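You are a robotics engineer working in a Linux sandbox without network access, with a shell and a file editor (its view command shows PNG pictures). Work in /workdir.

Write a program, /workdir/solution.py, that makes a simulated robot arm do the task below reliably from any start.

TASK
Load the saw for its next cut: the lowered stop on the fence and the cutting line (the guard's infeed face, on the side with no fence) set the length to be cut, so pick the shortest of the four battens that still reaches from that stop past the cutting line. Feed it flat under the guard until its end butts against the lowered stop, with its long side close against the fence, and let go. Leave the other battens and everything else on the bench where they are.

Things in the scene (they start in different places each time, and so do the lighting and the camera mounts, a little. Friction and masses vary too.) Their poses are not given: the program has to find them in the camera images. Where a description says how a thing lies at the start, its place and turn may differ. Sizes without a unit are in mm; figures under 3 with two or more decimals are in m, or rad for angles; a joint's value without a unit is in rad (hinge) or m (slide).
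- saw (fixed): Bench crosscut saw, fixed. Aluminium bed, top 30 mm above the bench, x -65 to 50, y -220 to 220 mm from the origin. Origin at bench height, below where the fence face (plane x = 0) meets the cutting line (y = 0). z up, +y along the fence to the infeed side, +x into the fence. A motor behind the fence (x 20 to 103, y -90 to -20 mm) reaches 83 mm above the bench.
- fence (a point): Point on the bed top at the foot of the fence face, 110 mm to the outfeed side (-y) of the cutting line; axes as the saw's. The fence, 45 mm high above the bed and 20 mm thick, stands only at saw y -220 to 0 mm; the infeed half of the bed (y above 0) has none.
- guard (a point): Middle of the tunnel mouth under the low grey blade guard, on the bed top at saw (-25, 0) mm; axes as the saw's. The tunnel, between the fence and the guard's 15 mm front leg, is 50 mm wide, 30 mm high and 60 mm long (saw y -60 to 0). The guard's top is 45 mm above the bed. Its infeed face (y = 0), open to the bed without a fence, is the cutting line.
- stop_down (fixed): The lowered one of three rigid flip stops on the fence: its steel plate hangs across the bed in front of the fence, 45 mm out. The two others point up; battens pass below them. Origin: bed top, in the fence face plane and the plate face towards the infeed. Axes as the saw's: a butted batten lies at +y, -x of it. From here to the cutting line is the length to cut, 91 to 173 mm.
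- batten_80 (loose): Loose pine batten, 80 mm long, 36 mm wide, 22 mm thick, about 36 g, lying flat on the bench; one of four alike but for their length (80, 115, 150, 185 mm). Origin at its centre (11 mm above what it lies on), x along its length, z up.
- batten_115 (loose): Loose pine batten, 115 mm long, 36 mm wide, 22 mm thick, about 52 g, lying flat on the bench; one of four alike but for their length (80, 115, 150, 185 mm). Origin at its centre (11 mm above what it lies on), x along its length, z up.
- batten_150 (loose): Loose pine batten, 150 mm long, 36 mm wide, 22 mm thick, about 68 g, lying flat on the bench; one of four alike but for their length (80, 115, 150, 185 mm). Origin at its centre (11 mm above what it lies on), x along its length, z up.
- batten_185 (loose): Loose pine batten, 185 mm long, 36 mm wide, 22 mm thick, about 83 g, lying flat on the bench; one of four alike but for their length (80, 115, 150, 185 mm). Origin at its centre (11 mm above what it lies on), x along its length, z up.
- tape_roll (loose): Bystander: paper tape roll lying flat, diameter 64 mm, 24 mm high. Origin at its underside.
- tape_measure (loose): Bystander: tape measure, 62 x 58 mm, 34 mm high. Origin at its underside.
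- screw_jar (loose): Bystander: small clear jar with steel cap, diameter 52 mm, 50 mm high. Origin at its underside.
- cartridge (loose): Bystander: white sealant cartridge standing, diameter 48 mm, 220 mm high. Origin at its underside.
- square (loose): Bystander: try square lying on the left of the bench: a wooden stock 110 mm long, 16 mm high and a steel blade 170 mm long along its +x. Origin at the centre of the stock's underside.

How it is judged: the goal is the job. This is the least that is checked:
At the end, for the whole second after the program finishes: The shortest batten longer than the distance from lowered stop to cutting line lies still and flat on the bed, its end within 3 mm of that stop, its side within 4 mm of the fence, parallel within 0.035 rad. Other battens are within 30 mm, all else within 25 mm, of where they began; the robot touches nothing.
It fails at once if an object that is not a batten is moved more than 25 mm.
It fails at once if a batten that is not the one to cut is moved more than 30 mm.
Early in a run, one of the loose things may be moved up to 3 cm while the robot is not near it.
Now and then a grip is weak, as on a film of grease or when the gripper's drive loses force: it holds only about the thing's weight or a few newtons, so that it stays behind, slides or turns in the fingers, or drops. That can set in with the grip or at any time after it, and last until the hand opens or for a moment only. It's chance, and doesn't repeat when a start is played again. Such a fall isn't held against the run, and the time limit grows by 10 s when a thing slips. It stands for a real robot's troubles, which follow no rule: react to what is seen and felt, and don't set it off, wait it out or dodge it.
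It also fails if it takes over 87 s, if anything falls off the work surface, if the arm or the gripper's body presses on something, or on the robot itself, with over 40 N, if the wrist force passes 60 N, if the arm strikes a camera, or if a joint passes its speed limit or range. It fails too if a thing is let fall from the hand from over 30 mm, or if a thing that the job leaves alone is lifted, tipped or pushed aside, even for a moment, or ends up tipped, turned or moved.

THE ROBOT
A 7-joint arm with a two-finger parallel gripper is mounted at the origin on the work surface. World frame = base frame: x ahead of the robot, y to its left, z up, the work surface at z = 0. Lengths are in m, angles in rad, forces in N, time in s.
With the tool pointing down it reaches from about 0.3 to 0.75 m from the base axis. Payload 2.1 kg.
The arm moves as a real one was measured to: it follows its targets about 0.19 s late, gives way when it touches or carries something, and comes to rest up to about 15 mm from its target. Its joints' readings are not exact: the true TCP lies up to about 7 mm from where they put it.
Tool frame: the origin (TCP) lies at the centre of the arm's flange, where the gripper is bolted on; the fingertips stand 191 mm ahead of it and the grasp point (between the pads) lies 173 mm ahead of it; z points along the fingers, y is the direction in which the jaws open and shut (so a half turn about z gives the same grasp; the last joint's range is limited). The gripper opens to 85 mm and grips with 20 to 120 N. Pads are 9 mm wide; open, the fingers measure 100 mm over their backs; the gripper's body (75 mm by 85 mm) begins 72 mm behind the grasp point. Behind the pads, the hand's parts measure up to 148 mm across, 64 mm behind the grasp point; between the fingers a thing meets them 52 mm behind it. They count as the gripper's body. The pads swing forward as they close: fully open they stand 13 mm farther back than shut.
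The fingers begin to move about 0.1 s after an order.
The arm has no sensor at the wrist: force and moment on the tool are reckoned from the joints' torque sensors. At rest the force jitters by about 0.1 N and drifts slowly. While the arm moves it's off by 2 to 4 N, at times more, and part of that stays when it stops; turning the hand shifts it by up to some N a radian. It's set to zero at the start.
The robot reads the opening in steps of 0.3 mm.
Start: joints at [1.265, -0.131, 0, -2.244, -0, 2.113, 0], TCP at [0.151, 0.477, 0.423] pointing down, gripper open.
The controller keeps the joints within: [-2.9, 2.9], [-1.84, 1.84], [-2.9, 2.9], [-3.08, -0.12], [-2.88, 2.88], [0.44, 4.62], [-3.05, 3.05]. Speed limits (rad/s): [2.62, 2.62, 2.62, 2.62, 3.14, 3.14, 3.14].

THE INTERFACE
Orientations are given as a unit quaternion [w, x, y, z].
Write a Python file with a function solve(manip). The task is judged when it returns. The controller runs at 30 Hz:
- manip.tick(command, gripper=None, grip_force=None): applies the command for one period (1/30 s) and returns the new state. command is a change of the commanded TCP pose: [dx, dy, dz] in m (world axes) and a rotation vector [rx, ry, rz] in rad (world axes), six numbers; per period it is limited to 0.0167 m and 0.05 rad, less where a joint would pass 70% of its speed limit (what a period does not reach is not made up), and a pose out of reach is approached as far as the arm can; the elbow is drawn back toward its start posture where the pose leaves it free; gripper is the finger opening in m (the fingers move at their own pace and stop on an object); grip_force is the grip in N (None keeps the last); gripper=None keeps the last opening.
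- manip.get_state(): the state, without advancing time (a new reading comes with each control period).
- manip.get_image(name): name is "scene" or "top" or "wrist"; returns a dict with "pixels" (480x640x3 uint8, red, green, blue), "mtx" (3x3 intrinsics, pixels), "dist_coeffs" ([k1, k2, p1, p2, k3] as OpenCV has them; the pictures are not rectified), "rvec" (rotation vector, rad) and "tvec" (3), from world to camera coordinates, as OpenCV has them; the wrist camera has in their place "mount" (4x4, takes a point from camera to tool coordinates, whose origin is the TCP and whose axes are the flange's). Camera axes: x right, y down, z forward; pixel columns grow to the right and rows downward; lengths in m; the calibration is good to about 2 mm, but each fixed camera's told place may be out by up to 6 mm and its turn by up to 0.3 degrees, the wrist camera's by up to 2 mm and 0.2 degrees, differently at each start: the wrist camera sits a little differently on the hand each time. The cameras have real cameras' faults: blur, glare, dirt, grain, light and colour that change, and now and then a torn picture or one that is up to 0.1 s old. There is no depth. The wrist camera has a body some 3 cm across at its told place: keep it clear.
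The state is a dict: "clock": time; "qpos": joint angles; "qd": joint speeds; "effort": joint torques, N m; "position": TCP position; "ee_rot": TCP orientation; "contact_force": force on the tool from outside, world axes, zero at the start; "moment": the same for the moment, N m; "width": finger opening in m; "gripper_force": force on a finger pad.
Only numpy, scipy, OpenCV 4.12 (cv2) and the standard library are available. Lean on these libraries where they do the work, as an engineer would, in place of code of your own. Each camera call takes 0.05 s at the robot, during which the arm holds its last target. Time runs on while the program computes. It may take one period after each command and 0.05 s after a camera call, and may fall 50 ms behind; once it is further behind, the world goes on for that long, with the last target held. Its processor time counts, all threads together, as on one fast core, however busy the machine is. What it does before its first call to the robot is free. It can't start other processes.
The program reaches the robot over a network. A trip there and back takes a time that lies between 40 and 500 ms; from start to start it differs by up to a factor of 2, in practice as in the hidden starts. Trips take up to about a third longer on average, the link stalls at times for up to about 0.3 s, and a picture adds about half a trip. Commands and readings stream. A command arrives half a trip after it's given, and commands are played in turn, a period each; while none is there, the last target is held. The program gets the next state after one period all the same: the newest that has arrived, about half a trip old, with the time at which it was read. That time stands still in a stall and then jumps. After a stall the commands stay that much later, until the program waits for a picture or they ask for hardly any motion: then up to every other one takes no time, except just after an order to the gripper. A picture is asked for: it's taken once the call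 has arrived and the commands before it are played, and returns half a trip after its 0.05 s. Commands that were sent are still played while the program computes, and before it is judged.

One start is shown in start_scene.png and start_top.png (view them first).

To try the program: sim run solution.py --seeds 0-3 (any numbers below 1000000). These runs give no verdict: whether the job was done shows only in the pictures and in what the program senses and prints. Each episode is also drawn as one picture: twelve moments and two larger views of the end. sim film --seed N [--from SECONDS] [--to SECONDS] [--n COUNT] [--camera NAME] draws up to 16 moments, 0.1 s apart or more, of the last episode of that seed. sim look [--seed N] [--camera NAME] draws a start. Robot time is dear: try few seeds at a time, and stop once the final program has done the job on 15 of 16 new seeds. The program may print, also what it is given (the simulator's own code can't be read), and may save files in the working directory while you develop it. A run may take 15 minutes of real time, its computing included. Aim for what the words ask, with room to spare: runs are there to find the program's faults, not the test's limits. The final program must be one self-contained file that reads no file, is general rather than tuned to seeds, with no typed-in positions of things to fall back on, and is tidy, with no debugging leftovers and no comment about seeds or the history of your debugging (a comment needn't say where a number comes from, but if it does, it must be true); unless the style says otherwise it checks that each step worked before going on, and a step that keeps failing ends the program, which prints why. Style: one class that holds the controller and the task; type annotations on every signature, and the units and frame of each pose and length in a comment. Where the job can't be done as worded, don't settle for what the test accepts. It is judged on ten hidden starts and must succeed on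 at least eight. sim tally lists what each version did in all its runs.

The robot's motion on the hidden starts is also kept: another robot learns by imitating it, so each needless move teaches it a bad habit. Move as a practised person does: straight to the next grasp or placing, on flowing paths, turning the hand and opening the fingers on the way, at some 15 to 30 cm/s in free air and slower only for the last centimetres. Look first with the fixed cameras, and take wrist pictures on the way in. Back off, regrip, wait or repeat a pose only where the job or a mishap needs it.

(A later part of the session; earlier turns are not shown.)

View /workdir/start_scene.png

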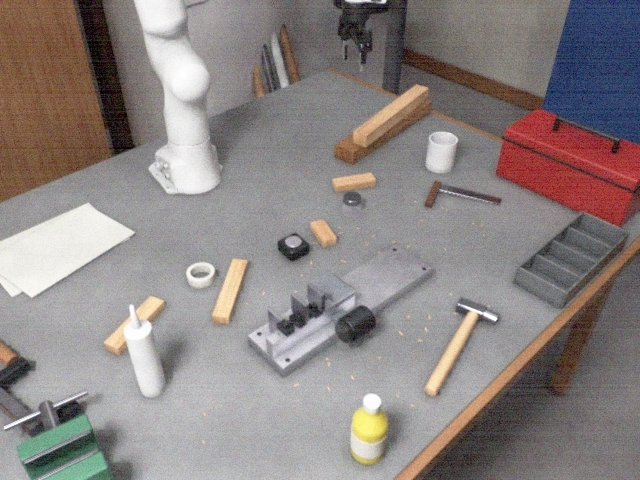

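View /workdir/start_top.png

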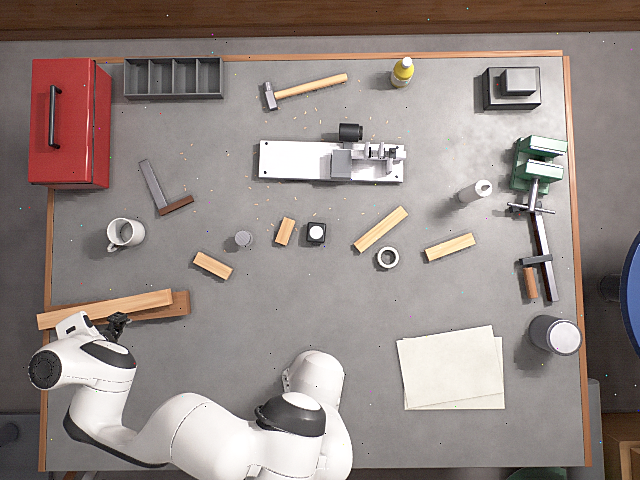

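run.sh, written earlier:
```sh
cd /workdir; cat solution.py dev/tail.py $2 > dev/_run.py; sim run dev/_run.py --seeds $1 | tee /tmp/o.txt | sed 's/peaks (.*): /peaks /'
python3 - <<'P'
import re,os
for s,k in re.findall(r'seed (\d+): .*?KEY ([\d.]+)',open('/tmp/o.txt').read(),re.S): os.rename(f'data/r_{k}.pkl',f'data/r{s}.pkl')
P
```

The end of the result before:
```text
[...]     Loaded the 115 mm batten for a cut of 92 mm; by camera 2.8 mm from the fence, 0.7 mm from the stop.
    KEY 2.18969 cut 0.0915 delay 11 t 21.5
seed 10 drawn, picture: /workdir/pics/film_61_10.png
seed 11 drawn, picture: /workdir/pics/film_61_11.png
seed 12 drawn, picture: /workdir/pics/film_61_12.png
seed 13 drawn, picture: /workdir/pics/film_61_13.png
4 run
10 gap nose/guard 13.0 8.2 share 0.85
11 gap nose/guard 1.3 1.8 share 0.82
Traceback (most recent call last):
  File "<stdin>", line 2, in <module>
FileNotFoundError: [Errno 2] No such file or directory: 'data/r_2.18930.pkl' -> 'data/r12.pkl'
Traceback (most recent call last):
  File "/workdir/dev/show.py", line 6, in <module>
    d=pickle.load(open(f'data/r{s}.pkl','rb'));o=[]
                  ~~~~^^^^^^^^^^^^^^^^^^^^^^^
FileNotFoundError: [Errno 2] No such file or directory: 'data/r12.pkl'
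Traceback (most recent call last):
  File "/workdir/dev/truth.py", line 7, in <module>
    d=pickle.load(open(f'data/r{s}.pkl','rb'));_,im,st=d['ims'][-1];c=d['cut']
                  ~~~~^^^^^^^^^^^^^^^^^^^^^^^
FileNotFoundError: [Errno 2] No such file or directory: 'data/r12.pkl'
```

```bash
cd /workdir; mv data/r_2.18969.pkl data/r13.pkl; python3 dev/show.py 13 10; sim film --seed 12 --from 9.4 --to 16.6 --n 12 --camera wrist;  python3 dev/t4.py 11 13; cp $(ls -t pics/part*12.png | head -1) pics/e.png
```

View /workdir/pics/a.png

View /workdir/pics/e.png

```text
picture: /workdir/pics/part_2_12.png
11 gaps 0.5 1.5 short 2.3  e[  6.4  -9.3  -1.4 -15.9] dF[ 0.7 -0.  -0.9] e[ 1.1 -2.9  0.3 -4.3] dF[-0.9  0.7  0.2]
13 gaps 1.5 3.5 short 0.8  e[-6.   1.2 -1.2 27.8] dF[-0.7 -1.3 -1.3] e[ 0.8 -6.4  0.4 -2.4] dF[-1.1 -0.7  0.9]
```

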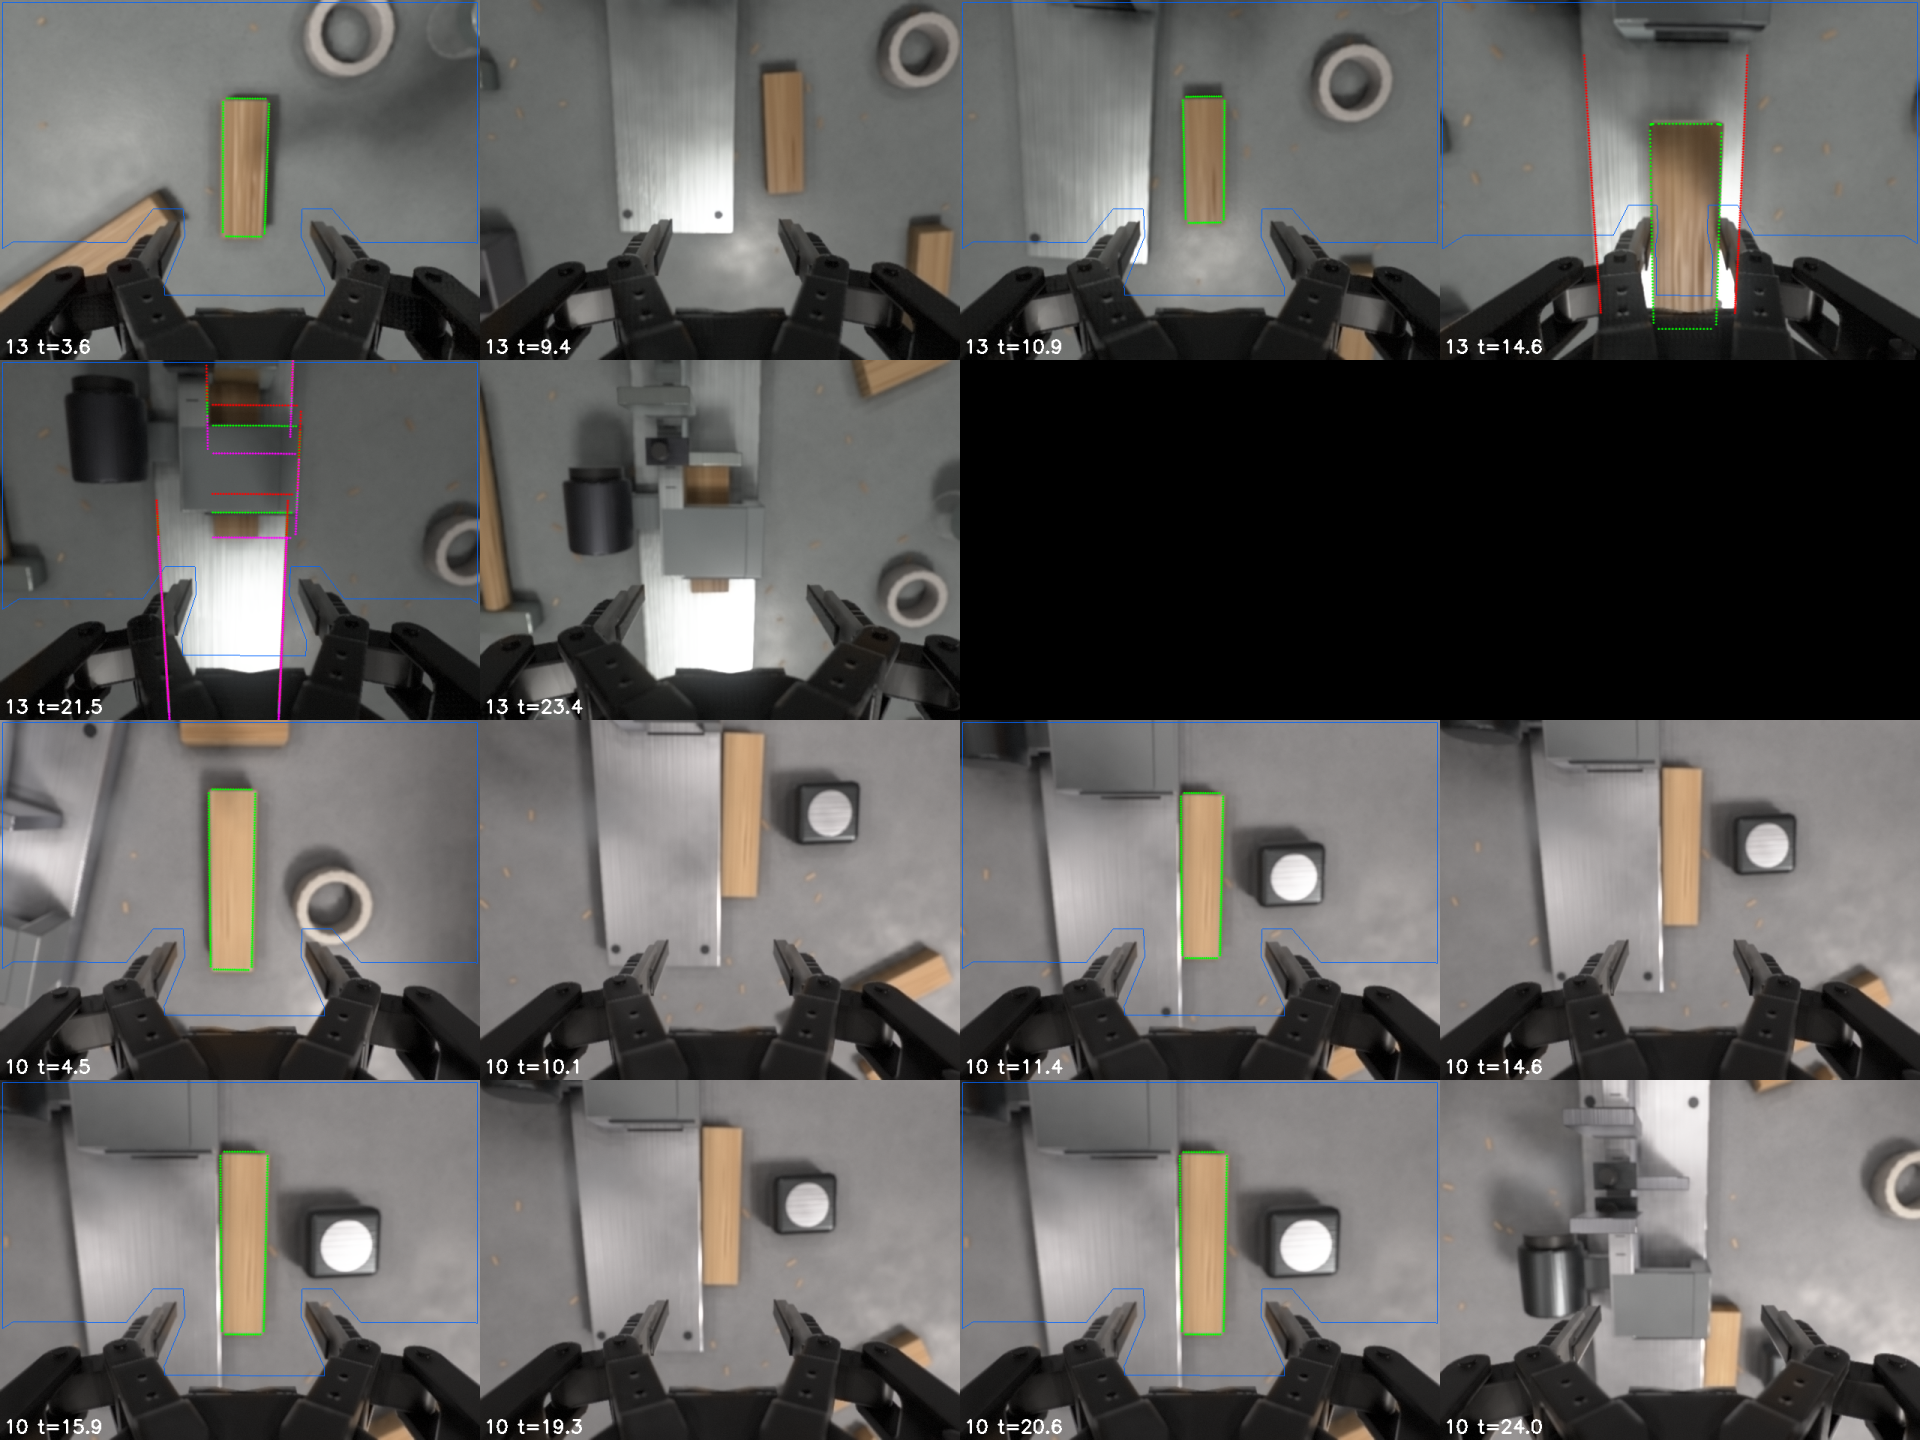

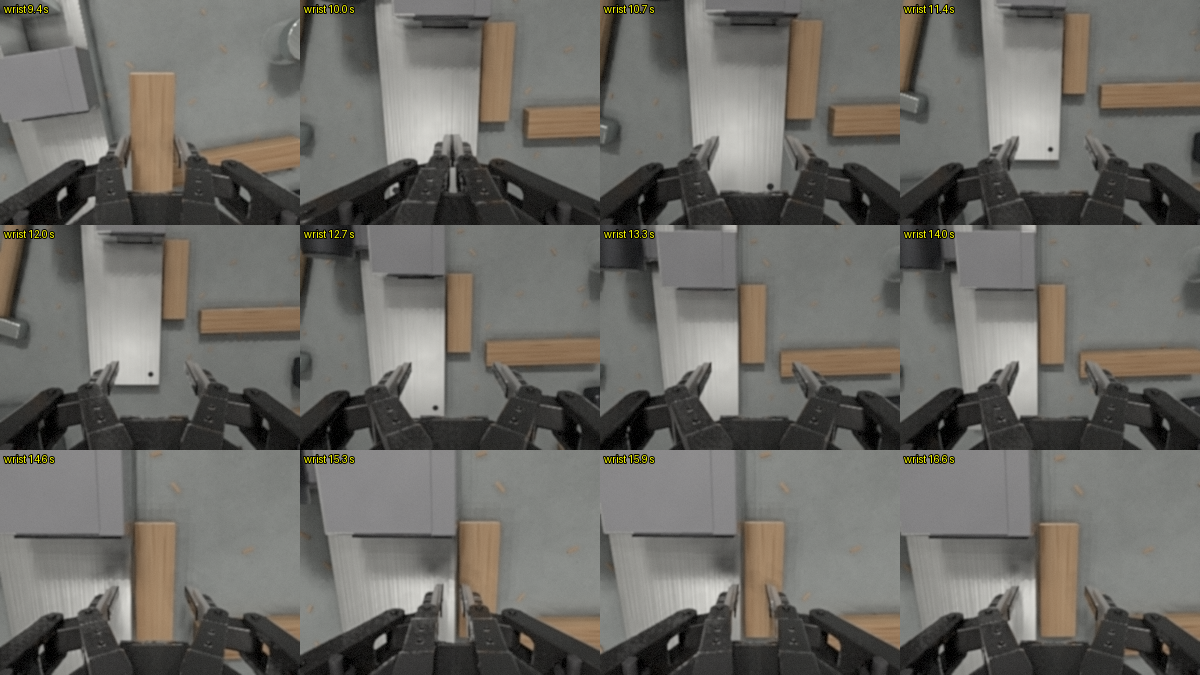

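```bash
cd /workdir; cat > dev/t5.py <<'E'
import sys;sys.path.insert(0,'.')
from k import *
from solution import *
np.set_printoptions(precision=1)
for s in sys.argv[1:]:
  d=pickle.load(open(f'data/r{s}.pkl','rb'));l=d['log'];g=np.array([x[2]['gripper_force'] for x in l])>15;i=np.nonzero(g[:-1]&~g[1:])[0][-1];print(s)
  for x in l[i-54:i+12:4]:print('%.2f'%x[2]['clock'],(coordinates(relative(d['saw'],kinematics(x[2]['qpos'])[0]@HAND))-[0,0,0,np.pi/2,0,0])*1e3,x[2]['contact_force'],x[2]['moment']*10,round(x[2]['width']*1e3,1),round(x[2]['gripper_force']))
E
python3 dev/t5.py 13 9; python3 - <<'E'
import pickle;from solution import *
np.set_printoptions(precision=1,suppress=True)
V=lambda im:make_view(im,np.linalg.inv(displaced(np.eye(4),np.r_[im['tvec'],im['rvec']])))
for s in(1,2,3,6,7,8,9,11,13):
    d=pickle.load(open(f'data/r{s}.pkl','rb'));t,c=V(d['ims'][0][1]),V(d['ims'][1][1]);S=find_saw(t);B=find_battens(t,c,S)[d['length']]
    print(s,(d['notes'][0][3]-B)[:2,3]*1e3,(d['saw']-S)[:2,3]*1e3)
E
```

```text
13
18.06 [-20.4  74.9  39.8   2.4 198.8  -4.8] [0.  1.  0.9] [ 1.  -0.3 -0.2] 33.6 46
18.19 [-20.8  75.1  39.1   2.5 199.5  -3.9] [0.7 0.5 1.2] [ 0.7 -0.3  0.9] 33.6 46
18.32 [-20.8  75.2  39.1   2.4 199.6  -3.9] [0.4 0.5 1.3] [ 0.6 -0.2  0.5] 33.6 46
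18.46 [-20.6  73.8  39.    1.7 201.   -4.1] [0.8 1.1 1.3] [3.  0.2 1.3] 33.6 46
18.59 [-19.   64.1  39.   10.9 201.2  -4.6] [0.4 2.9 2.6] [3.5 3.4 0.1] 33.6 46
18.73 [-19.1  44.6  39.1  15.5 200.    0.1] [0.7 0.9 0.7] [3.4 4.3 0.6] 33.6 46
18.85 [-18.9  28.7  39.1  15.1 198.4   1.8] [0.8 1.4 2.4] [-0.3  3.6  0.8] 33.6 46
18.98 [-18.9  20.   39.1  14.5 197.6   1.1] [0.  0.5 0.5] [ 2.9  2.6 -0.2] 33.6 46
19.12 [-18.8  17.8  39.   15.5 196.1  -1.8] [0.9 3.2 1.1] [10.3  2.4  0.2] 33.6 46
19.26 [-19.   17.7  39.   17.1 194.5  -4.3] [0.7 4.9 0.2] [15.6  2.6 -0.4] 33.6 46
19.39 [-19.1  17.8  39.   17.7 193.7  -5.6] [0.9 5.  0.2] [14.7  2.6 -0. ] 33.6 46
19.52 [-19.1  17.8  39.   17.6 193.7  -5.6] [1.  5.  0.4] [14.4  2.7  0.1] 33.6 46
19.66 [-19.1  17.8  39.   17.6 193.7  -5.6] [1.  5.  0.3] [14.5  2.7  0.1] 33.6 46
19.79 [-19.2  18.1  39.   18.1 193.4  -5.5] [0.3 0.3 2. ] [0.1 4.3 0.2] 33.6 46
19.93 [-19.2  18.1  38.9  18.1 193.4  -5.4] [ 1.3 -0.1  0.4] [1.4 0.8 2.3] 40.9 0
20.06 [-19.2  18.1  38.9  18.1 193.4  -5.4] [1.6 0.5 0.2] [2.2 0.4 2.4] 57.8 0
20.18 [-19.2  18.1  38.9  18.1 193.4  -5.4] [ 1.8 -0.1  0.3] [1.8 0.3 2.6] 58.1 0
9
12.52 [-22.7  75.7  40.2  -4.8 201.   -6.7] [-0.5 -0.5 -0.9] [ 3.6 -0.5  0. ] 33.6 46
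12.65 [-23.   76.1  39.5  -4.5 201.4  -5.7] [-0.  -0.4  0.3] [ 1.5 -0.7  0.1] 33.6 46
12.78 [-23.   76.1  39.5  -4.5 201.4  -5.7] [-0.1 -0.2 -0. ] [ 2.6 -0.4  0. ] 33.6 46
12.92 [-23.   74.6  39.5  -4.  202.1  -5.2] [-0.1  0.2  1. ] [4.  0.3 0.7] 33.6 46
13.05 [-21.6  63.5  39.6  11.8 201.5  -2.6] [-0.   1.9 -0.3] [ 4.4 -0.4 -0.1] 33.6 46
13.18 [-21.3  44.2  39.7  18.6 201.3   2.8] [-2.4 -0.4  0.1] [ 4.8  3.8 -3. ] 33.6 46
13.30 [-21.3  27.9  39.8  19.9 200.8   5.3] [-2.1 -0.3 -0.2] [ 3.6  2.9 -2.9] 33.6 46
13.45 [-21.   18.4  39.7  18.4 200.3   4.8] [-2.1  1.4 -0.6] [ 3.9  3.  -3.5] 33.6 46
13.57 [-20.9  17.8  39.7  18.  197.1   4.3] [-3.1  3.7  1.7] [ 9.8  5.6 -4.7] 33.6 46
13.72 [-20.9  17.6  39.6  17.8 194.4   4.2] [-3.6  5.2  2.9] [14.3  7.4 -5. ] 33.6 47
13.83 [-20.8  17.7  39.6  17.4 193.3   4. ] [-3.7  4.7  3.4] [12.8  7.6 -5. ] 33.6 47
13.97 [-20.8  17.7  39.6  17.4 193.3   4. ] [-3.8  4.8  3.3] [13.1  7.6 -5.1] 33.6 47
14.11 [-20.8  17.7  39.6  17.4 193.3   4. ] [-3.8  4.8  3.3] [13.   7.7 -5.1] 33.6 47
14.24 [-20.7  17.9  39.7  17.7 193.1   3.8] [-2.7  1.4  0.6] [ 4.6  4.5 -4.6] 33.6 46
14.38 [-20.8  17.9  39.6  17.7 193.2   4. ] [ 0.2 -0.  -2.3] [ 4.6 -1.9  0.1] 43.4 0
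14.52 [-20.8  17.9  39.6  17.7 193.2   4. ] [ 0.1 -0.5 -2.3] [ 4.2 -1.4  0.4] 57.8 0
14.65 [-20.8  17.9  39.6  17.7 193.2   4. ] [ 0.3 -0.7 -1.9] [ 4.1 -1.1  0.6] 58.1 0
1 [ 10.3 -10.2] [10.2 -2.8]
2 [10.3 23.6] [-2.3  4.8]
3 [4.8 5.4] [5.6 9.5]
6 [6.7 2.6] [6.3 6.1]
7 [3.6 8.1] [5.5 6.7]
8 [3.2 6.5] [2.9 8.5]
9 [-2.1 13.4] [-2.4  2.3]
11 [7.5 6.9] [11.7  5.8]
13 [-2.2 -1.8] [-2.6  2.1]
```

```bash
cd /workdir; PYTHONPATH=dev python3 - <<'E'
from ed import *
rep("TOE_IN = 0.02 ","TOE_IN = 0.016 ")
rep("TRIES, LAST_START = 4, 68.0  # tries at a step;","TRIES, LAST_START = 6, 66.0  # tries at the job;")
rep("PAD_HALF = 0.0045  # half a pad's width","PAD_HALF, FINGER_THICK = 0.0045, 0.008  # half a pad's width; a fingertip's thickness")
rep("        self.entered = False  # whether","        self.mishaps = 0  # steps that have failed so far\n        self.missed_grips = 0  # picks in a row that have failed\n        self.entered = False  # whether")
rep('''                self.batten = fitted
                return
''','''                self.batten = fitted
                if not self.mishaps:
                    self.register(fitted[:2, 3] - expected)
                return
''')
rep('''        for _ in range(2):
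            # Slightly''','''        expected = self.batten[:2, 3]  # m, world
        for _ in range(2):
            # Slightly''')
between("    def descend(","    def bring(",'''    def register(self, offset: Array) -> None:
        """Shift what the fixed cameras saw by most of the batten's offset (m, world xy) from there."""
        if np.linalg.norm(offset) < 0.016:  # else the batten itself has been moved
            shift = pose(*0.7 * offset)
            self.saw = shift @ self.saw
            self.others = {length: shift @ other for length, other in self.others.items()}

    def descend(self, grip: Array) -> None:
        """Lower the open hand along its fingers to a pose in world, where it starts to shut."""
        self.opening = STRADDLE
        # Heights (m) and speeds (m/s); after a mishap a finger may land on something.
        steps = ((0.07, 0.15), (0.04, 0.04), (0, 0.04)) if self.mishaps else ((0.06, FAST), (0.02, 0.15), (0, SLOW))
        self.move([(grip @ pose(z=height), speed) for height, speed in steps], then=0.0)

    def room(self, grip: Array, side: int) -> float:
        """How far (m) the open finger on one side (hand y) of pose `grip` (world) is from bed and battens."""
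        if grip[2, 3] > BED_Z:
            return np.inf
        finger = transform(grip, [[x, side * (STRADDLE / 2 + y), 0]
                                  for x in (-PAD_HALF, PAD_HALF) for y in (0, FINGER_THICK)])  # m, world
        boxes = [(self.saw @ pose(np.mean(BED_X)), (np.ptp(BED_X) / 2, BED_Y)),
                 *((other, (length / 2, WIDTH / 2)) for length, other in self.others.items() if grip[2, 3] < THICK)]
        return min((abs(transform(np.linalg.inv(frame), finger)[:, :2]) - half).max(axis=1).min()
                   for frame, half in boxes)

    def drag(self, distance: float) -> None:
        """Draw the batten sideways (m, hand y) with the shut fingertips pressed on its top."""
        top = self.batten[2, 3] + abs(self.batten[2, 1:3]) @ (WIDTH, THICK) / 2  # m, world z
        start = levelled(self.batten, top) @ pose(y=0.004 * np.sign(distance))
        self.opening = 0.0
        self.move([(start @ pose(z=0.04), 0.15), (start @ pose(z=0.012), 0.03), (start @ pose(z=-0.007), 0.03)], True)
        self.move([(start @ pose(y=distance, z=-0.007), 0.04)], touching=True)
        self.move([(start @ pose(y=distance, z=0.03), 0.15)], touching=True)

    def pick(self) -> None:
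        """Grip the batten by its middle or, if a fall has left no room there, nearer an end."""
        x, y, z, yaw, pitch, _ = coordinates(self.batten)
        grips = [pose(x, y, z, yaw, pitch) @ pose(share * self.length, 0, TIP_HEIGHT - THICK / 2)
                 for share in (0, 0.25, -0.25)]
        needed = 0.003 if self.mishaps else -0.004  # m; untouched, the battens lie free
        free = [grip for grip in grips if min(self.room(grip, -1), self.room(grip, 1)) > needed]
        if not free:
            room, side = min((self.room(grips[0], side), side) for side in (-1, 1))
            self.drag(side * (room - 0.016))
            raise RuntimeError("the batten had to be drawn out to make room for the fingers")
        self.missed_grips += 1
        self.descend(free[(self.missed_grips - 1) % len(free)])
        self.close()
        self.missed_grips = 0

''')
rep('''        start, end = coordinates(self.target), coordinates(self.on_bed(LINE_UP_Y, 0.003, LINE_UP_LIFT))
''','''        centre = self.held[0, 3]  # m, hand x
        start, end = coordinates(self.target), coordinates(self.on_bed(LINE_UP_Y - centre, 0.003, LINE_UP_LIFT))
''')
rep("footprint = [[x, y, 0] for x in np.linspace(-0.5, 0.5, 7) * self.length for y in (-0.02, 0.02)]  # m, hand","footprint = [[centre + share * self.length, y, 0]\n                     for share in np.linspace(-0.5, 0.5, 7) for y in (-0.02, 0.02)]  # m, hand frame")
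rep('''        self.held = self.held @ pose(x, y)
''','''        self.held = self.held @ pose(x, y)
        if abs(self.held[0, 3]) > 0.015 or self.leaned:
            raise RuntimeError("the batten is not held squarely by its middle")
''')
rep("        self.missed_grips += 1\n","        self.leaned = abs(self.batten[2, 2]) < np.cos(0.03)\n        self.missed_grips += 1\n")
rep("        self.entered = False  # whether","        self.leaned = False  # whether it lay other than flat when it was picked\n        self.entered = False  # whether")
rep('''        saw, share = fit_outline(view, "grey", saw_outline, self.saw, (0.01, 0.001, 0.003, 0.002, 0.002, 0.008), 26)
''','''        saw, share = self.fit_saw(view, (0.012, 0), (0.008, 0.001, 0.002, 0.002, 0.002, 0.008), 20)
''')
between("        saw, _ = max((fit_outline","        overhang = find_overhang","        saw, _ = self.fit_saw(view, (0, 0.011), (0.002, 0.004, 0.001, 0.001, 0.001, 0.005), 12)\n")
rep("    def spot_batten(",'''    def fit_saw(self, view: View, stride: Sequence[float], spread: Sequence[float], reach: int) -> tuple[Array, float]:
        """fit_outline() for the saw; if it fits ill, also from a `stride` (m, saw xy) either side."""
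        fits = []
        for side in (0, -1, 1):
            saw, share = fit_outline(view, "grey", saw_outline, self.saw @ pose(*side * np.array(stride)), spread, reach)
            fits.append((saw, share - 0.05 * abs(side) - 20 * max(abs(saw[2, 3]) - 0.004, 0)))  # it is on the bench
            if fits[-1][1] > 0.85:
                break
        return max(fits, key=lambda result: result[1])

    def spot_batten(''')
between("        for tries in range(1, TRIES + 1):\n            try:","\n\ndef solve",'''        while True:
            try:
                if self.mishaps:
                    self.recover()
                self.attempt()
                return
            except RuntimeError as trouble:
                self.mishaps += 1
                if self.mishaps == TRIES or self.state["clock"] > LAST_START:
                    raise
                print(f"At {self.state['clock']:.1f} s {trouble}; trying again.")
''')
save()
t=open('dev/tail.py').read()
t=t.replace("        j.move([(pose(z=.06)@j.target,.3),(j.on_bed(-j.cut+.061,.012,.125),.3)]);j.wrist_view()","        with suppress(RuntimeError): j.move([(pose(z=.06)@j.target,.3),(j.on_bed(-j.cut+.069,.012,.125),.3)])\n        j.wrist_view()")
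open('dev/tail.py','w').write(t)
E
bash dev/run.sh 10,12,14,15 dev/drop.py; python3 dev/show.py 10 12 14 15; python3 dev/truth.py 10 12 14 15
```

```text
seed 10: ran (41.35 s, 0.28 s of it while the program computed)
  peaks {'wrist_N': 15.62, 'joint_speed': 0.67}
  printed:
      4.5 fit w      -2.3    0.4    0.1   -0.0    0.2    2.9 sh 1.00 [-0.3 -0.5  0.2]
    forced drop 2
    At 8.5 s the batten slipped out of the fingers; trying again.
     11.3 fit w     -11.9    0.7   -2.1   -0.0    0.0    2.0 sh 0.80 [-1.2 -0.3  0.4]
     11.3 fit w      -4.8    1.4    0.6   -0.0   -3.3    0.0 sh 0.96 [-1.2 -0.3  0.4]
     11.3 fit w       8.0    2.8  -15.4  -84.9  109.6    4.5 sh 0.39 [-1.2 -0.3  0.4]
     11.3 fit w      -1.8   -0.2   -0.4 -1078.8  -23.7  -49.6 sh 0.91 [-1.2 -0.3  0.4]
     11.3 fit w      -4.2   -9.3  -13.3  776.6  -15.3   26.4 sh 0.95 [-1.2 -0.3  0.4]
    At 15.0 s the batten had to be drawn out to make room for the fingers; trying again.
     18.4 fit w       9.7   -0.8   -2.3    0.0   -0.0   -3.6 sh 0.63 [-0.8 -0.9  0.2]
     18.4 fit w      -4.6    0.9    1.6   -0.0    4.7   -0.0 sh 0.83 [-0.8 -0.9  0.2]
     18.4 fit w      23.4   -0.3  -45.0  -72.7   51.7    0.9 sh 0.90 [-0.8 -0.9  0.2]
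     18.4 fit w      -0.4    3.8   -5.7 -810.6   34.6   50.7 sh 0.94 [-0.8 -0.9  0.2]
     18.4 fit w      -3.0   -3.8   -2.4  795.8   27.1  -43.9 sh 0.99 [-0.8 -0.9  0.2]
    At 22.5 s the batten is not held by its sides; trying again.
     27.7 fit w      -3.1   -0.1    0.9   -0.0    0.0    0.8 sh 1.00 [ 0.3 -0.7  0.2]
     31.3 line_up w   -0.6   -1.1   -0.0    0.0   16.2    0.6 sh 1.00 [-0.9  0.2 -1.2]
     31.3 line_up g    2.2    0.0   -0.1    0.5    0.0   -1.6 sh 1.00 [-0.9  0.2 -1.2]
     38.4 inspect g   -0.2    0.3    1.3    0.1   -0.0    4.1 sh 0.86 [-1.1 -0.5 -0.3]
    Loaded the 150 mm batten for a cut of 127 mm; by camera 2.7 mm from the fence, -0.2 mm from the stop.
    KEY 2.19565 cut 0.1265 delay 9 t 38.4
seed 12: ran (76.46 s, 2.36 s of it while the program computed)
  peaks {'wrist_N': 8.45, 'joint_speed': 0.42}
  printed:
      5.3 fit w      -2.9    1.2    0.7   -0.0    0.1    4.8 sh 1.00 [-1.3  1.5  0.4]
    forced drop 2
    At 10.2 s the batten slipped out of the fingers; trying again.
     13.6 fit w      -1.8    0.1    2.1    0.0   -0.1   -0.4 sh 1.00 [-2.5  1.2  0.6]
    At 17.1 s the batten had to be drawn out to make room for the fingers; trying again.
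    At 22.4 s the 115 mm batten is not to be seen; trying again.
    At 36.2 s the 115 mm batten is not to be seen; trying again.
    At 50.1 s the 115 mm batten is not to be seen; trying again.
    GAVE UP the 115 mm batten is not to be seen
    KEY 2.18930 cut 0.1000 delay 14 t 63.8
seed 14: ran (82.17 s, 2.82 s of it while the program computed)
  peaks {'wrist_N': 7.34, 'joint_speed': 0.33}
  printed:
      5.1 fit w      -1.8    0.2    2.1    0.0    0.1   -1.4 sh 1.00 [-0.1  1.5 -0.4]
    forced drop 1
    At 10.5 s the batten is not held by its sides; trying again.
    At 15.5 s the 150 mm batten is not to be seen; trying again.
    At 29.0 s the 150 mm batten is not to be seen; trying again.
    At 42.6 s the 150 mm batten is not to be seen; trying again.
    At 56.1 s the 150 mm batten is not to be seen; trying again.
    GAVE UP the 150 mm batten is not to be seen
    KEY 2.18857 cut 0.1310 delay 13 t 69.7
seed 15: ran (25.23 s, 0.1 s of it while the program computed)
  peaks {'wrist_N': 7.71, 'joint_speed': 0.45}
  printed:
      3.5 fit w      -2.4    0.3    2.6   -0.0    0.1   -9.0 sh 1.00 [-1.3  0.5  1. ]
    forced drop 0
    At 7.9 s the batten is not held by its sides; trying again.
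     11.1 fit w      -3.8    0.4    5.6   -0.0   -0.2   -8.2 sh 1.00 [-1.8 -0.   1.4]
     14.8 line_up w   -0.4   -1.7    0.2    0.0   23.5    0.3 sh 0.95 [-0.5  0.5  0.8]
     14.8 line_up g    1.4   -0.0    1.0   -0.2   -0.0   -9.8 sh 1.00 [-0.5  0.5  0.8]
     22.1 inspect g    2.9    0.9   -0.3    0.1   -0.1   -2.0 sh 0.93 [-1.6 -0.8  1.4]
    Loaded the 150 mm batten for a cut of 127 mm; by camera 1.7 mm from the fence, 4.8 mm from the stop.
    KEY 2.15337 cut 0.1270 delay 11 t 22.1
seed 10 drawn, picture: /workdir/pics/film_65_10.png
seed 12 drawn, picture: /workdir/pics/film_65_12.png
seed 14 drawn, picture: /workdir/pics/film_65_14.png
seed 15 drawn, picture: /workdir/pics/film_65_15.png
4 run
10 gap nose/guard 2.8 2.0 share 0.94
12 gap nose/guard -1.3 1.1 share 0.94
14 gap nose/guard 4.9 9.5 share 0.95
15 gap nose/guard 1.5 0.8 share 0.94
```

```bash
cd /workdir; python3 - <<'E'
import pickle,cv2,numpy as np
o=[]
for s,ks in((10,(4,6,7,9)),(12,(4,5,6,7)),(14,(3,4,5,6))):
    d=pickle.load(open(f'data/r{s}.pkl','rb'));o.append(np.hstack([cv2.resize(d['ims'][k][1]['pixels'][...,::-1],(480,360),interpolation=cv2.INTER_AREA) for k in ks]))
cv2.imwrite('pics/a.png',np.vstack(o))
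E
python3 dev/t4.py 10 15 11; python3 dev/t5.py 10; python3 -c "
import cv2,numpy as np
cv2.imwrite('pics/d.png',np.vstack([np.pad(cv2.imread('pics/d.png'),((0,0),(0,120),(0,0))),cv2.imread('pics/c.png')]))"
```

View /workdir/pics/a.png

View /workdir/pics/d.png

```text
10 gaps 2.0 0.0 short -0.2  e[-4.  -8.2 -0.4  1.7] dF[-0.2 -1.1 -1.4] e[-3.   1.6  3.7  4.4] dF[ 0.6 -0.9 -0.7]
15 gaps 1.5 1.0 short 4.8  e[-8.8 -0.1 -2.7 -1.9] dF[-0.9 -0.1 -1.4] e[ 1.9 -4.9  0.  -1.8] dF[-0.3 -0.   1.8]
11 gaps 0.5 1.5 short 2.3  e[  6.4  -9.3  -1.4 -15.9] dF[ 0.7 -0.  -0.9] e[ 1.1 -2.9  0.3 -4.3] dF[-0.9  0.7  0.2]
10
35.02 [-18.4  90.3  38.8 -10.5 203.7  -4.1] [-0.9 -0.6  0.6] [ 2.9 -2.9 -1.8] 33.9 46
35.16 [-18.5  90.3  38.7 -10.5 203.8  -3.8] [-1.1 -0.8  0.8] [ 2.7 -3.  -2.3] 33.9 46
35.30 [-18.5  90.3  38.7 -10.5 203.8  -3.8] [-1.3 -0.7  1.1] [ 3.  -2.9 -2.4] 33.9 46
35.43 [-18.3  86.5  38.7  -8.3 204.9  -2.4] [-2.6  1.4  2.1] [ 5.1 -0.3 -4.5] 33.9 47
35.56 [-18.7  71.7  38.7  -3.6 205.2   0.7] [-1.2  0.8  1.7] [ 5.3  4.5 -2.7] 33.9 47
35.70 [-19.2  49.1  38.8  -0.7 205.8   3.5] [-2.3  0.1  0.5] [ 5.3  6.1 -2.9] 33.9 47
35.83 [-19.4  33.6  38.8   0.9 205.9   4.3] [-2.3 -0.1  1.8] [ 3.2  2.8 -2.6] 33.9 47
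35.97 [-19.6  25.2  38.8   1.9 206.    3.7] [-3.6  0.3  1.5] [ 3.9  1.4 -3.6] 33.9 47
36.10 [-19.7  20.2  38.8   3.4 206.    3.8] [-2.1  0.6  2.1] [ 3.7  2.3 -2.3] 33.9 47
36.23 [-19.7  15.6  38.8   4.3 206.2   4. ] [-2.5  0.4  1.4] [ 4.7  2.9 -2.8] 33.9 47
36.35 [-19.8  13.8  38.8   5.8 204.9   2.7] [-3.4  2.9  2.6] [13.8  0.6 -5.4] 33.9 47
36.49 [-19.8  13.9  38.8   6.1 204.6   2. ] [-3.1  1.3  2.5] [ 9.7  0.2 -5.2] 33.9 47
36.63 [-19.8  13.9  38.8   6.1 204.6   2. ] [-3.2  1.3  2.5] [ 9.7  0.  -5.3] 33.9 47
36.77 [-19.8  14.   38.8   6.3 204.5   2.1] [-2.8 -1.1  2.8] [ 2.5  0.3 -4.5] 33.9 47
36.90 [-19.7  14.   38.8   5.8 204.9   1.8] [-1.4 -1.5  2.3] [ 2.7 -4.8 -3.5] 42.3 0
37.02 [-19.7  13.7  38.8   3.9 206.3   1.1] [-1.4 -1.2  2.1] [ 1.7 -4.8 -3. ] 57.8 0
37.17 [-19.6  13.6  39.1   3.2 207.    0.6] [-1.5 -0.9  1.7] [ 1.6 -4.9 -2.6] 58.1 0
```

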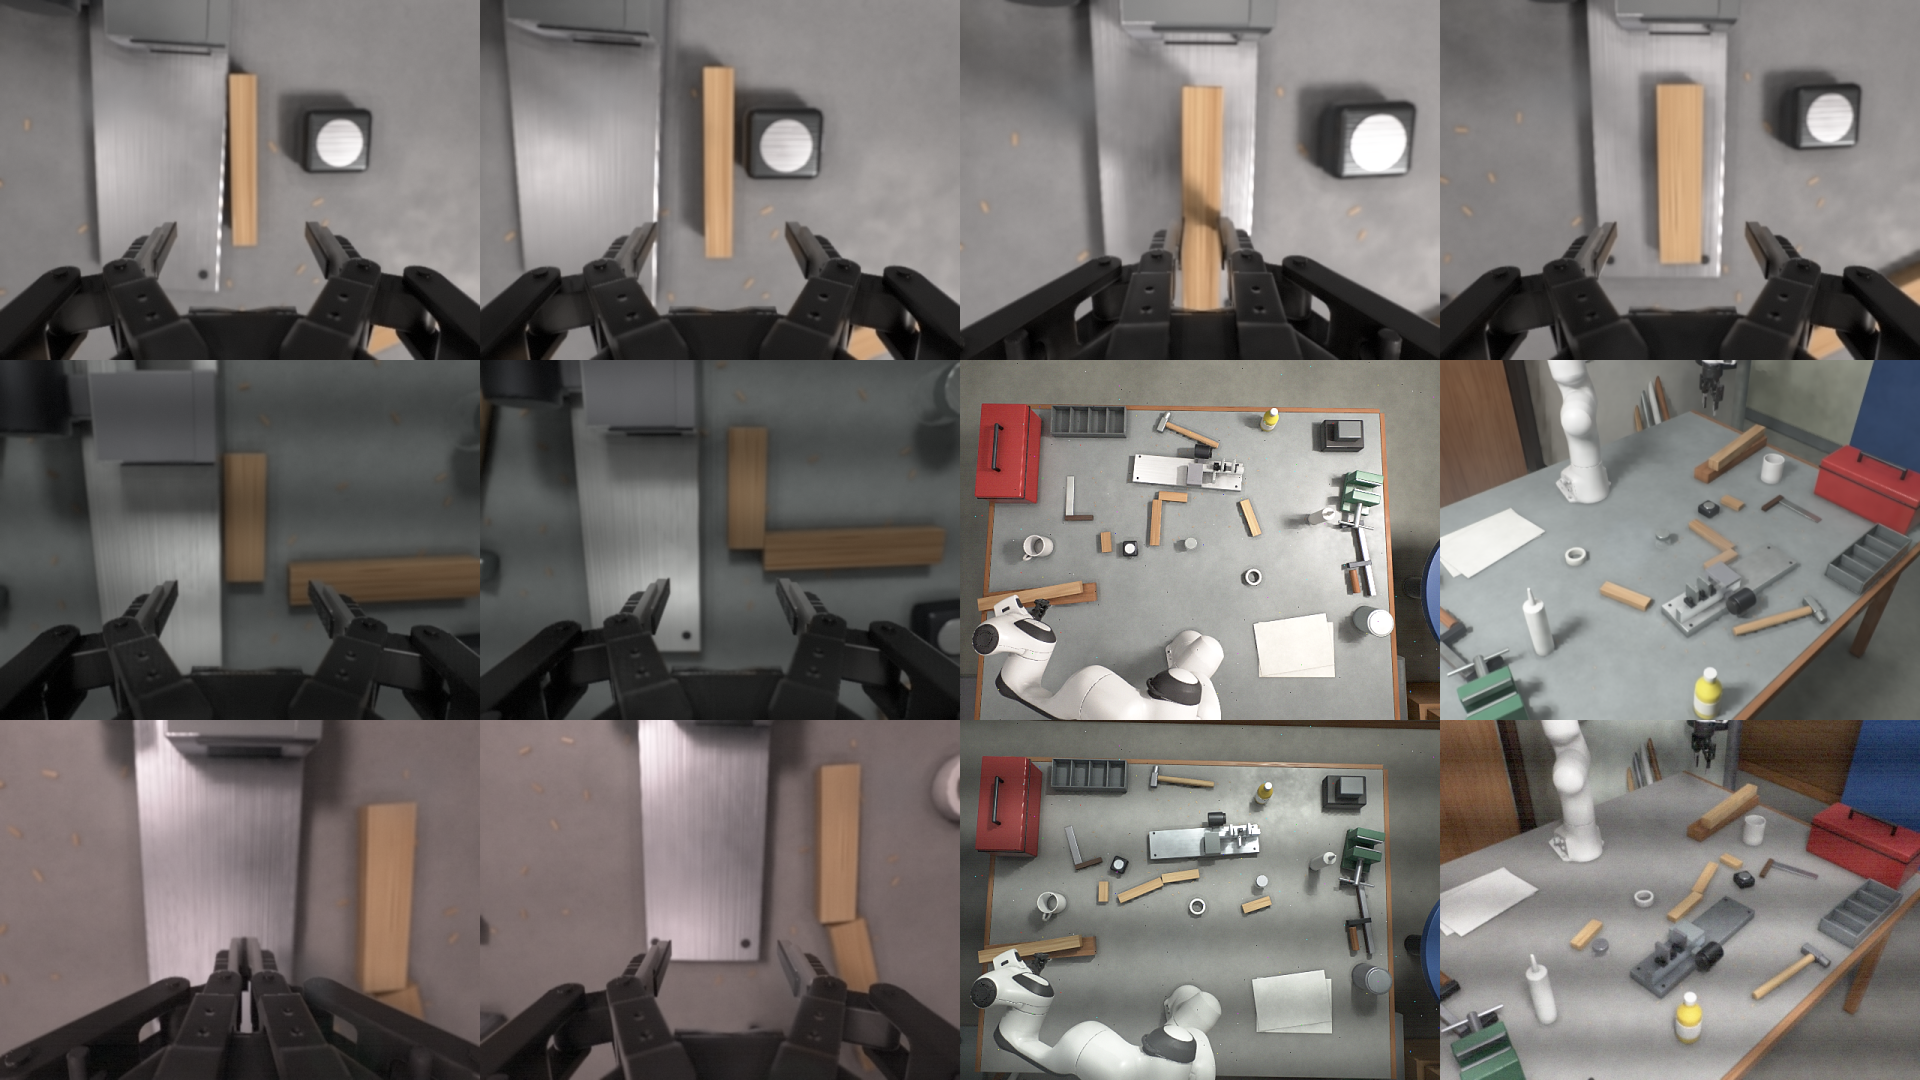

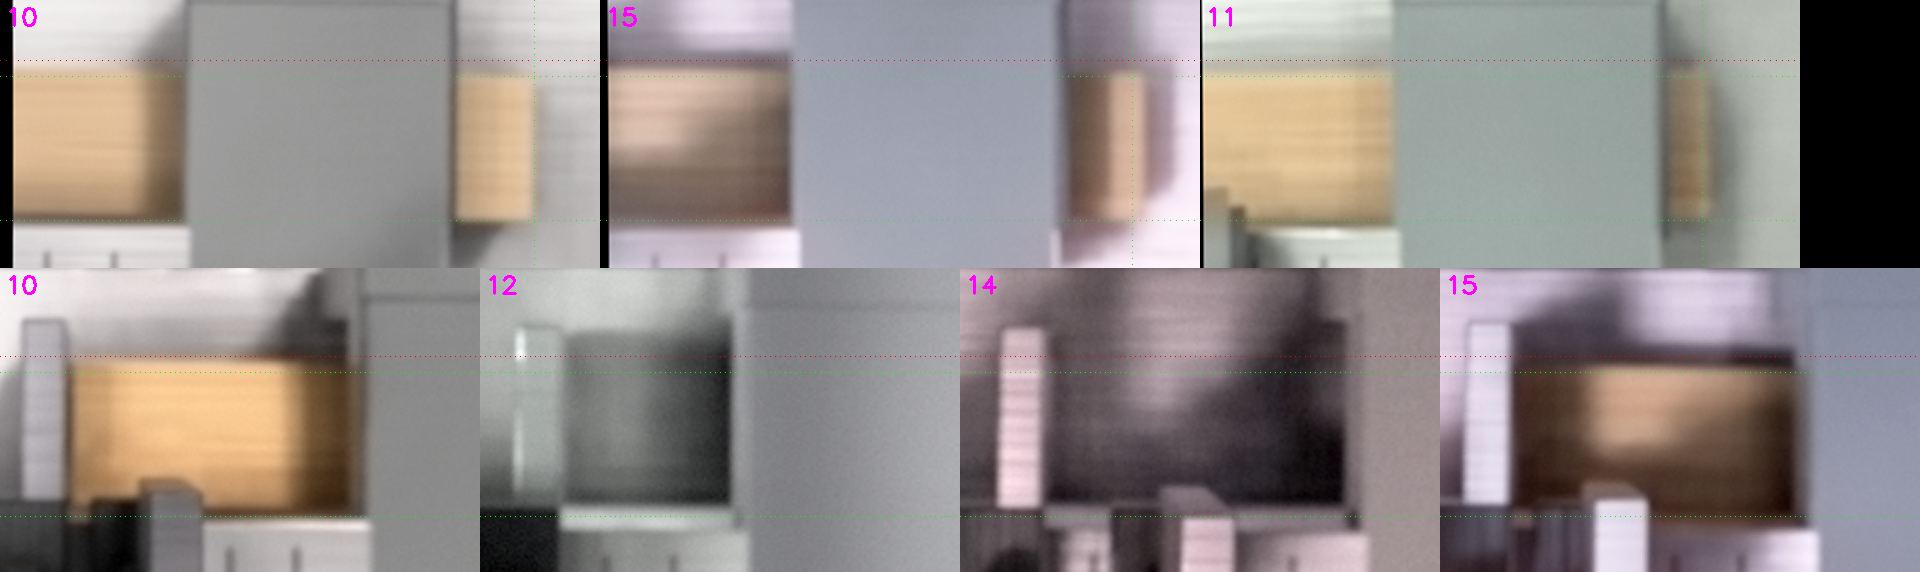

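```bash
cd /workdir; PYTHONPATH=dev python3 - <<'E'
from ed import *
rep("TOE_IN = 0.016 ","TOE_IN = 0.02 ")
rep('''def wooden_shapes(view: View, z: float) -> list[tuple[Array, float, float]]:
    """Wooden boxes whose centres are at world height z: (pose in world, length, width), m."""''','''def wooden_shapes(view: View, z: float, known: dict[float, Array]) -> list[tuple[Array, float, float]]:
    """Wooden boxes whose centres are at world height z: (pose in world, length, width), m.

    The `known` battens (poses in world, by length) are left out, so that none merges with another.
    """''')
rep("    shapes = []\n    for level in","""    for length, batten in known.items():
        corners = np.array([[-1, -1, 0], [1, -1, 0], [1, 1, 0], [-1, 1, 0]]) * (length / 2 + 0.008, WIDTH / 2 + 0.008, 0)
        cells = (transform(batten, corners)[:, 1::-1] - (ys[0], xs[0])) / step
        cv2.fillConvexPoly(warmth, cells.astype(np.int32), 0)
    shapes = []
    for level in""")
rep("wooden_shapes(view, THICK / 2)","wooden_shapes(view, THICK / 2, {})")
between("    def spot_batten(","    def measure_batten",'''    def spot_batten(self, view: View, radius: float) -> Array | None:
        """The batten's rough pose in world: the likeliest shape within `radius` (m) of where it was."""
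        shapes = []
        for frame, length, width in wooden_shapes(view, self.batten[2, 3], self.others):
            away = np.linalg.norm(frame[:2, 3] - self.batten[:2, 3])  # m
            if -0.4 * self.length < length - self.length < 0.04 and abs(width - WIDTH) < 0.02 and away < radius:
                shapes.append((abs(length - self.length) + abs(width - WIDTH) + 0.3 * away, frame))
        return min(shapes, key=lambda shape: shape[0], default=(0, None))[1]

''')
rep("rough = self.spot_batten(view)","rough = self.spot_batten(view, 0.08)")
rep("self.spot_batten(self.wrist_view())","self.spot_batten(self.wrist_view(), 0.2)")
between("        if found is None:\n            self.fly(self.home)","    def attempt",'''        if found is None:
            self.fly(self.home)
            sightings = [self.spot_batten(view, 0.35) for view in self.fixed_views()]
            found = next((frame for frame in sightings if frame is not None), None)
        if found is None:
            raise LookupError("no camera can find the batten again")
        self.batten = found

''')
rep("    except RuntimeError as trouble:\n        print(f\"Gave","    except (RuntimeError, LookupError) as trouble:\n        print(f\"Gave")
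# narrower opening and shorter drag after a fall
rep('''    def descend(self, grip: Array) -> None:
        """Lower the open hand along its fingers to a pose in world, where it starts to shut."""
        self.opening = STRADDLE
''','''    def descend(self, grip: Array, opening: float) -> None:
        """Lower the hand, `opening` (m) wide, along its fingers to a pose in world, and start to shut."""
        self.opening = opening
''')
rep("self.descend(self.end_grip())","self.descend(self.end_grip(), STRADDLE)")
rep("def room(self, grip: Array, side: int)","def room(self, grip: Array, opening: float, side: int)")
rep('''"""How far (m) the open finger on one side (hand y) of pose `grip` (world) is from bed and battens."""''','''"""Clearance (m) from bed and battens of one side's (hand y) finger, the hand at pose `grip` (world)."""''')
rep("side * (STRADDLE / 2 + y)","side * (opening / 2 + y)")
between("        needed = 0.003","            raise RuntimeError(\"the batten had to",'''        across = abs(relative(grips[0], self.batten)[1, 1:3]) @ (WIDTH, THICK)  # m, between the jaws
        # Opening and clearance asked for, m; until it has fallen, the batten lies free.
        opening, needed = (across + 0.011, 0.002) if self.mishaps else (STRADDLE, -0.004)
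        free = [grip for grip in grips if all(self.room(grip, opening, side) > needed for side in (-1, 1))]
        if not free:
            room, side = min((self.room(grips[0], opening, side), side) for side in (-1, 1))
            self.drag(side * (room - 0.009))
''')
rep("% len(free)])","% len(free)], opening)")
rep("leaning","leaning") if 0 else None
rep("0.2, 0.2, 0.1), 0.15)","0.2, 0.2, 0.1), 0.22)")
rep("        return fitted if share > 0.6 else None","        return fitted if share > 0.55 else None")
rep('''                if width < EMPTY or (width < WIDTH + 0.006 and before - width < 0.001):''','''                if width < EMPTY or (width < min(WIDTH + 0.006, start - 0.003) and before - width < 0.001):''')
rep("        width = OPEN  # m, at the reading before\n        for _ in range(self.delay + 30):","        width = start = self.state[\"width\"]  # m\n        for _ in range(self.delay + 40):")
rep("x, _, z, _, pitch, roll = coordinates(relative(self.hand(), self.batten))","x, _, z, _, pitch, _ = coordinates(relative(self.hand(), self.batten))")
# stalls
rep("        self.opening = OPEN  # m, as ordered","        self.backlog = 0  # periods that stalls of the link may have added to it\n        self.stale = 0  # periods since a new reading came\n        self.opening = OPEN  # m, as ordered")
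rep('''        if self.state["clock"] > clock and not touching:
''','''        if self.state["clock"] > clock and self.stale > 1:
            self.backlog = max(self.backlog, self.stale + 1)
        self.stale = 0 if self.state["clock"] > clock else self.stale + 1
        if not (self.stale or touching):
''')
rep('''            clock = self.state["clock"]
            self.hold(1, touching=True)
            if self.state["clock"] > clock:
''','''            self.hold(1, touching=True)
            if not self.stale:
''')
rep("    def relax(",'''    def catch_up(self) -> None:
        """Keep the target until the readings show the end of the last move."""
        waited = 0
        while waited < max(7, self.delay - 2) + self.backlog or self.stale:
            self.hold(1, touching=True)
            waited += 1

    def relax(''')
rep("        self.hold(max(7, self.delay - 1), touching=True)\n","        self.catch_up()\n")
rep("            self.hold(self.delay - 3, touching=True)\n","            self.catch_up()\n")
rep("                self.hold(self.delay, touching=True)\n","                self.catch_up()\n")
rep('''        self.state = self.manip.get_state()
        hand = self.hand()''','''        self.state, self.backlog = self.manip.get_state(), 0
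        hand = self.hand()''')
rep('''        if abs(self.state["width"] - WIDTH) > 0.006:''','''        if self.state["width"] < EMPTY:
            raise RuntimeError("the batten slipped out of the fingers")
        if abs(self.state["width"] - WIDTH) > 0.006:''')
save()
E
sed -i 's/except RuntimeError as e: print/except (RuntimeError,LookupError) as e: print/' dev/tail.py
sed -i "s/,txt)\$/,'mouth %.1f'%(1e3*find_mouth(v,T)))/" dev/t4.py; python3 dev/t4.py 1 2 3 6 7 8 9 10 11 13 15;  bash dev/run.sh 12,14,16,17 dev/drop.py | grep -v 'fit w'; python3 dev/show.py 12 14 16 17; python3 dev/truth.py 12 14 16 17
```

```text
1 gaps 1.5 0.5 short 0.3 mouth 0.0
2 gaps 0.5 0.5 short 1.3 mouth 2.5
3 gaps 1.0 0.5 short -1.7 mouth 0.5
6 gaps 1.0 1.5 short 2.8 mouth 2.0
7 gaps 0.0 0.0 short -0.7 mouth 0.5
8 gaps 1.5 1.0 short 3.8 mouth 3.0
9 gaps 1.5 3.5 short 0.8 mouth 2.0
10 gaps 2.0 0.0 short -0.2 mouth 0.0
11 gaps 0.5 1.5 short 2.3 mouth 3.0
13 gaps 1.5 3.5 short 0.8 mouth 2.5
15 gaps 1.5 1.0 short 4.8 mouth 5.0
seed 12: ran (44.88 s, 0.1 s of it while the program computed)
  peaks {'wrist_N': 8.31, 'joint_speed': 0.42}
  printed:
    forced drop 2
    At 10.1 s the batten slipped out of the fingers; trying again.
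    At 16.8 s the batten had to be drawn out to make room for the fingers; trying again.
     25.2 line_up w    0.8    1.0    1.2    0.0  -61.4   -0.8 sh 1.00 [-1.4  0.4 -1.2]
    At 25.2 s the batten is not held squarely by its middle; trying again.
     34.1 line_up w    1.7    0.3    0.4    0.0  -21.3    0.2 sh 1.00 [-0.9 -0.   0.2]
     34.1 line_up g   -2.4   -0.0    0.1   -0.5   -0.0   -5.6 sh 1.00 [-0.9 -0.   0.2]
     41.6 inspect g    2.8    0.8   -0.0    0.0   -0.1   -2.5 sh 0.97 [-2.4  0.6 -0.4]
    Loaded the 115 mm batten for a cut of 100 mm; by camera 2.9 mm from the fence, 1.3 mm from the stop.
    KEY 2.18930 cut 0.1000 delay 14 t 41.6
seed 14: ran (30.05 s, 0.09 s of it while the program computed)
  peaks {'wrist_N': 7.31, 'joint_speed': 0.37}
  printed:
    forced drop 1
    At 10.5 s the batten slipped out of the fingers; trying again.
     19.0 line_up w   -0.2    1.4    0.6   -0.0    8.3    0.3 sh 1.00 [-0.  -0.2 -1.3]
     19.0 line_up g    0.2   -0.0   -0.1   -0.2    0.0   -8.3 sh 1.00 [-0.  -0.2 -1.3]
     26.7 inspect g    2.1   -0.6   -1.2   -0.1    0.1   -6.8 sh 0.90 [ 0.9 -0.4 -0.6]
    Loaded the 150 mm batten for a cut of 131 mm; by camera 2.7 mm from the fence, 3.3 mm from the stop.
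    KEY 2.18857 cut 0.1310 delay 13 t 26.7
seed 16: ran (34.25 s, 0.1 s of it while the program computed)
  peaks {'wrist_N': 36.41, 'joint_speed': 0.36}
  printed:
    At 6.8 s the hand met something in its way; trying again.
    forced drop 1
    At 16.1 s the batten slipped out of the fingers; trying again.
     24.0 line_up w    1.8    0.1    0.4   -0.1   11.3   -0.4 sh 1.00 [ 1.1 -0.9  0.4]
     24.0 line_up g    6.4   -0.0   -1.3   -0.1    0.0   -9.4 sh 0.97 [ 1.1 -0.9  0.4]
     31.2 inspect g    1.3    0.0   -0.9   -0.0    0.0   -0.5 sh 0.96 [ 0.4 -1.1  0.7]
    Loaded the 115 mm batten for a cut of 104 mm; by camera 1.6 mm from the fence, 3.3 mm from the stop.
    KEY 2.17339 cut 0.1035 delay 12 t 31.2
seed 17: ran (25.55 s, 0.17 s of it while the program computed)
  peaks {'wrist_N': 6.42, 'joint_speed': 0.41}
  printed:
    forced drop 2
    At 7.0 s the batten slipped out of the fingers; trying again.
     14.4 line_up w    1.4   -0.1    0.1   -0.0   20.8   -0.3 sh 1.00 [-0.4  0.9 -0.2]
     14.4 line_up g    3.6   -0.0    0.8   -0.1   -0.0   -8.9 sh 1.00 [-0.4  0.9 -0.2]
     22.3 inspect g    1.4    0.9    0.3    0.1   -0.2   -1.0 sh 0.84 [-0.8  0.5  0.6]
     22.3 inspect g    1.4   -0.3    0.8    0.1   -0.1    0.4 sh 0.73 [-0.8  0.5  0.6]
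     22.3 inspect g    1.4    1.0    0.7    0.0   -0.1    0.7 sh 0.74 [-0.8  0.5  0.6]
    Loaded the 185 mm batten for a cut of 161 mm; by camera 1.4 mm from the fence, 0.8 mm from the stop.
    KEY 2.15948 cut 0.1610 delay 9 t 22.3
seed 12 drawn, picture: /workdir/pics/film_69_12.png
seed 14 drawn, picture: /workdir/pics/film_69_14.png
seed 16 drawn, picture: /workdir/pics/film_69_16.png
seed 17 drawn, picture: /workdir/pics/film_69_17.png
4 run
12 gap nose/guard 1.0 0.8 share 0.98
14 gap nose/guard 0.5 1.0 share 0.98
16 gap nose/guard 1.5 1.3 share 0.77
17 gap nose/guard 1.8 0.8 share 0.98
```

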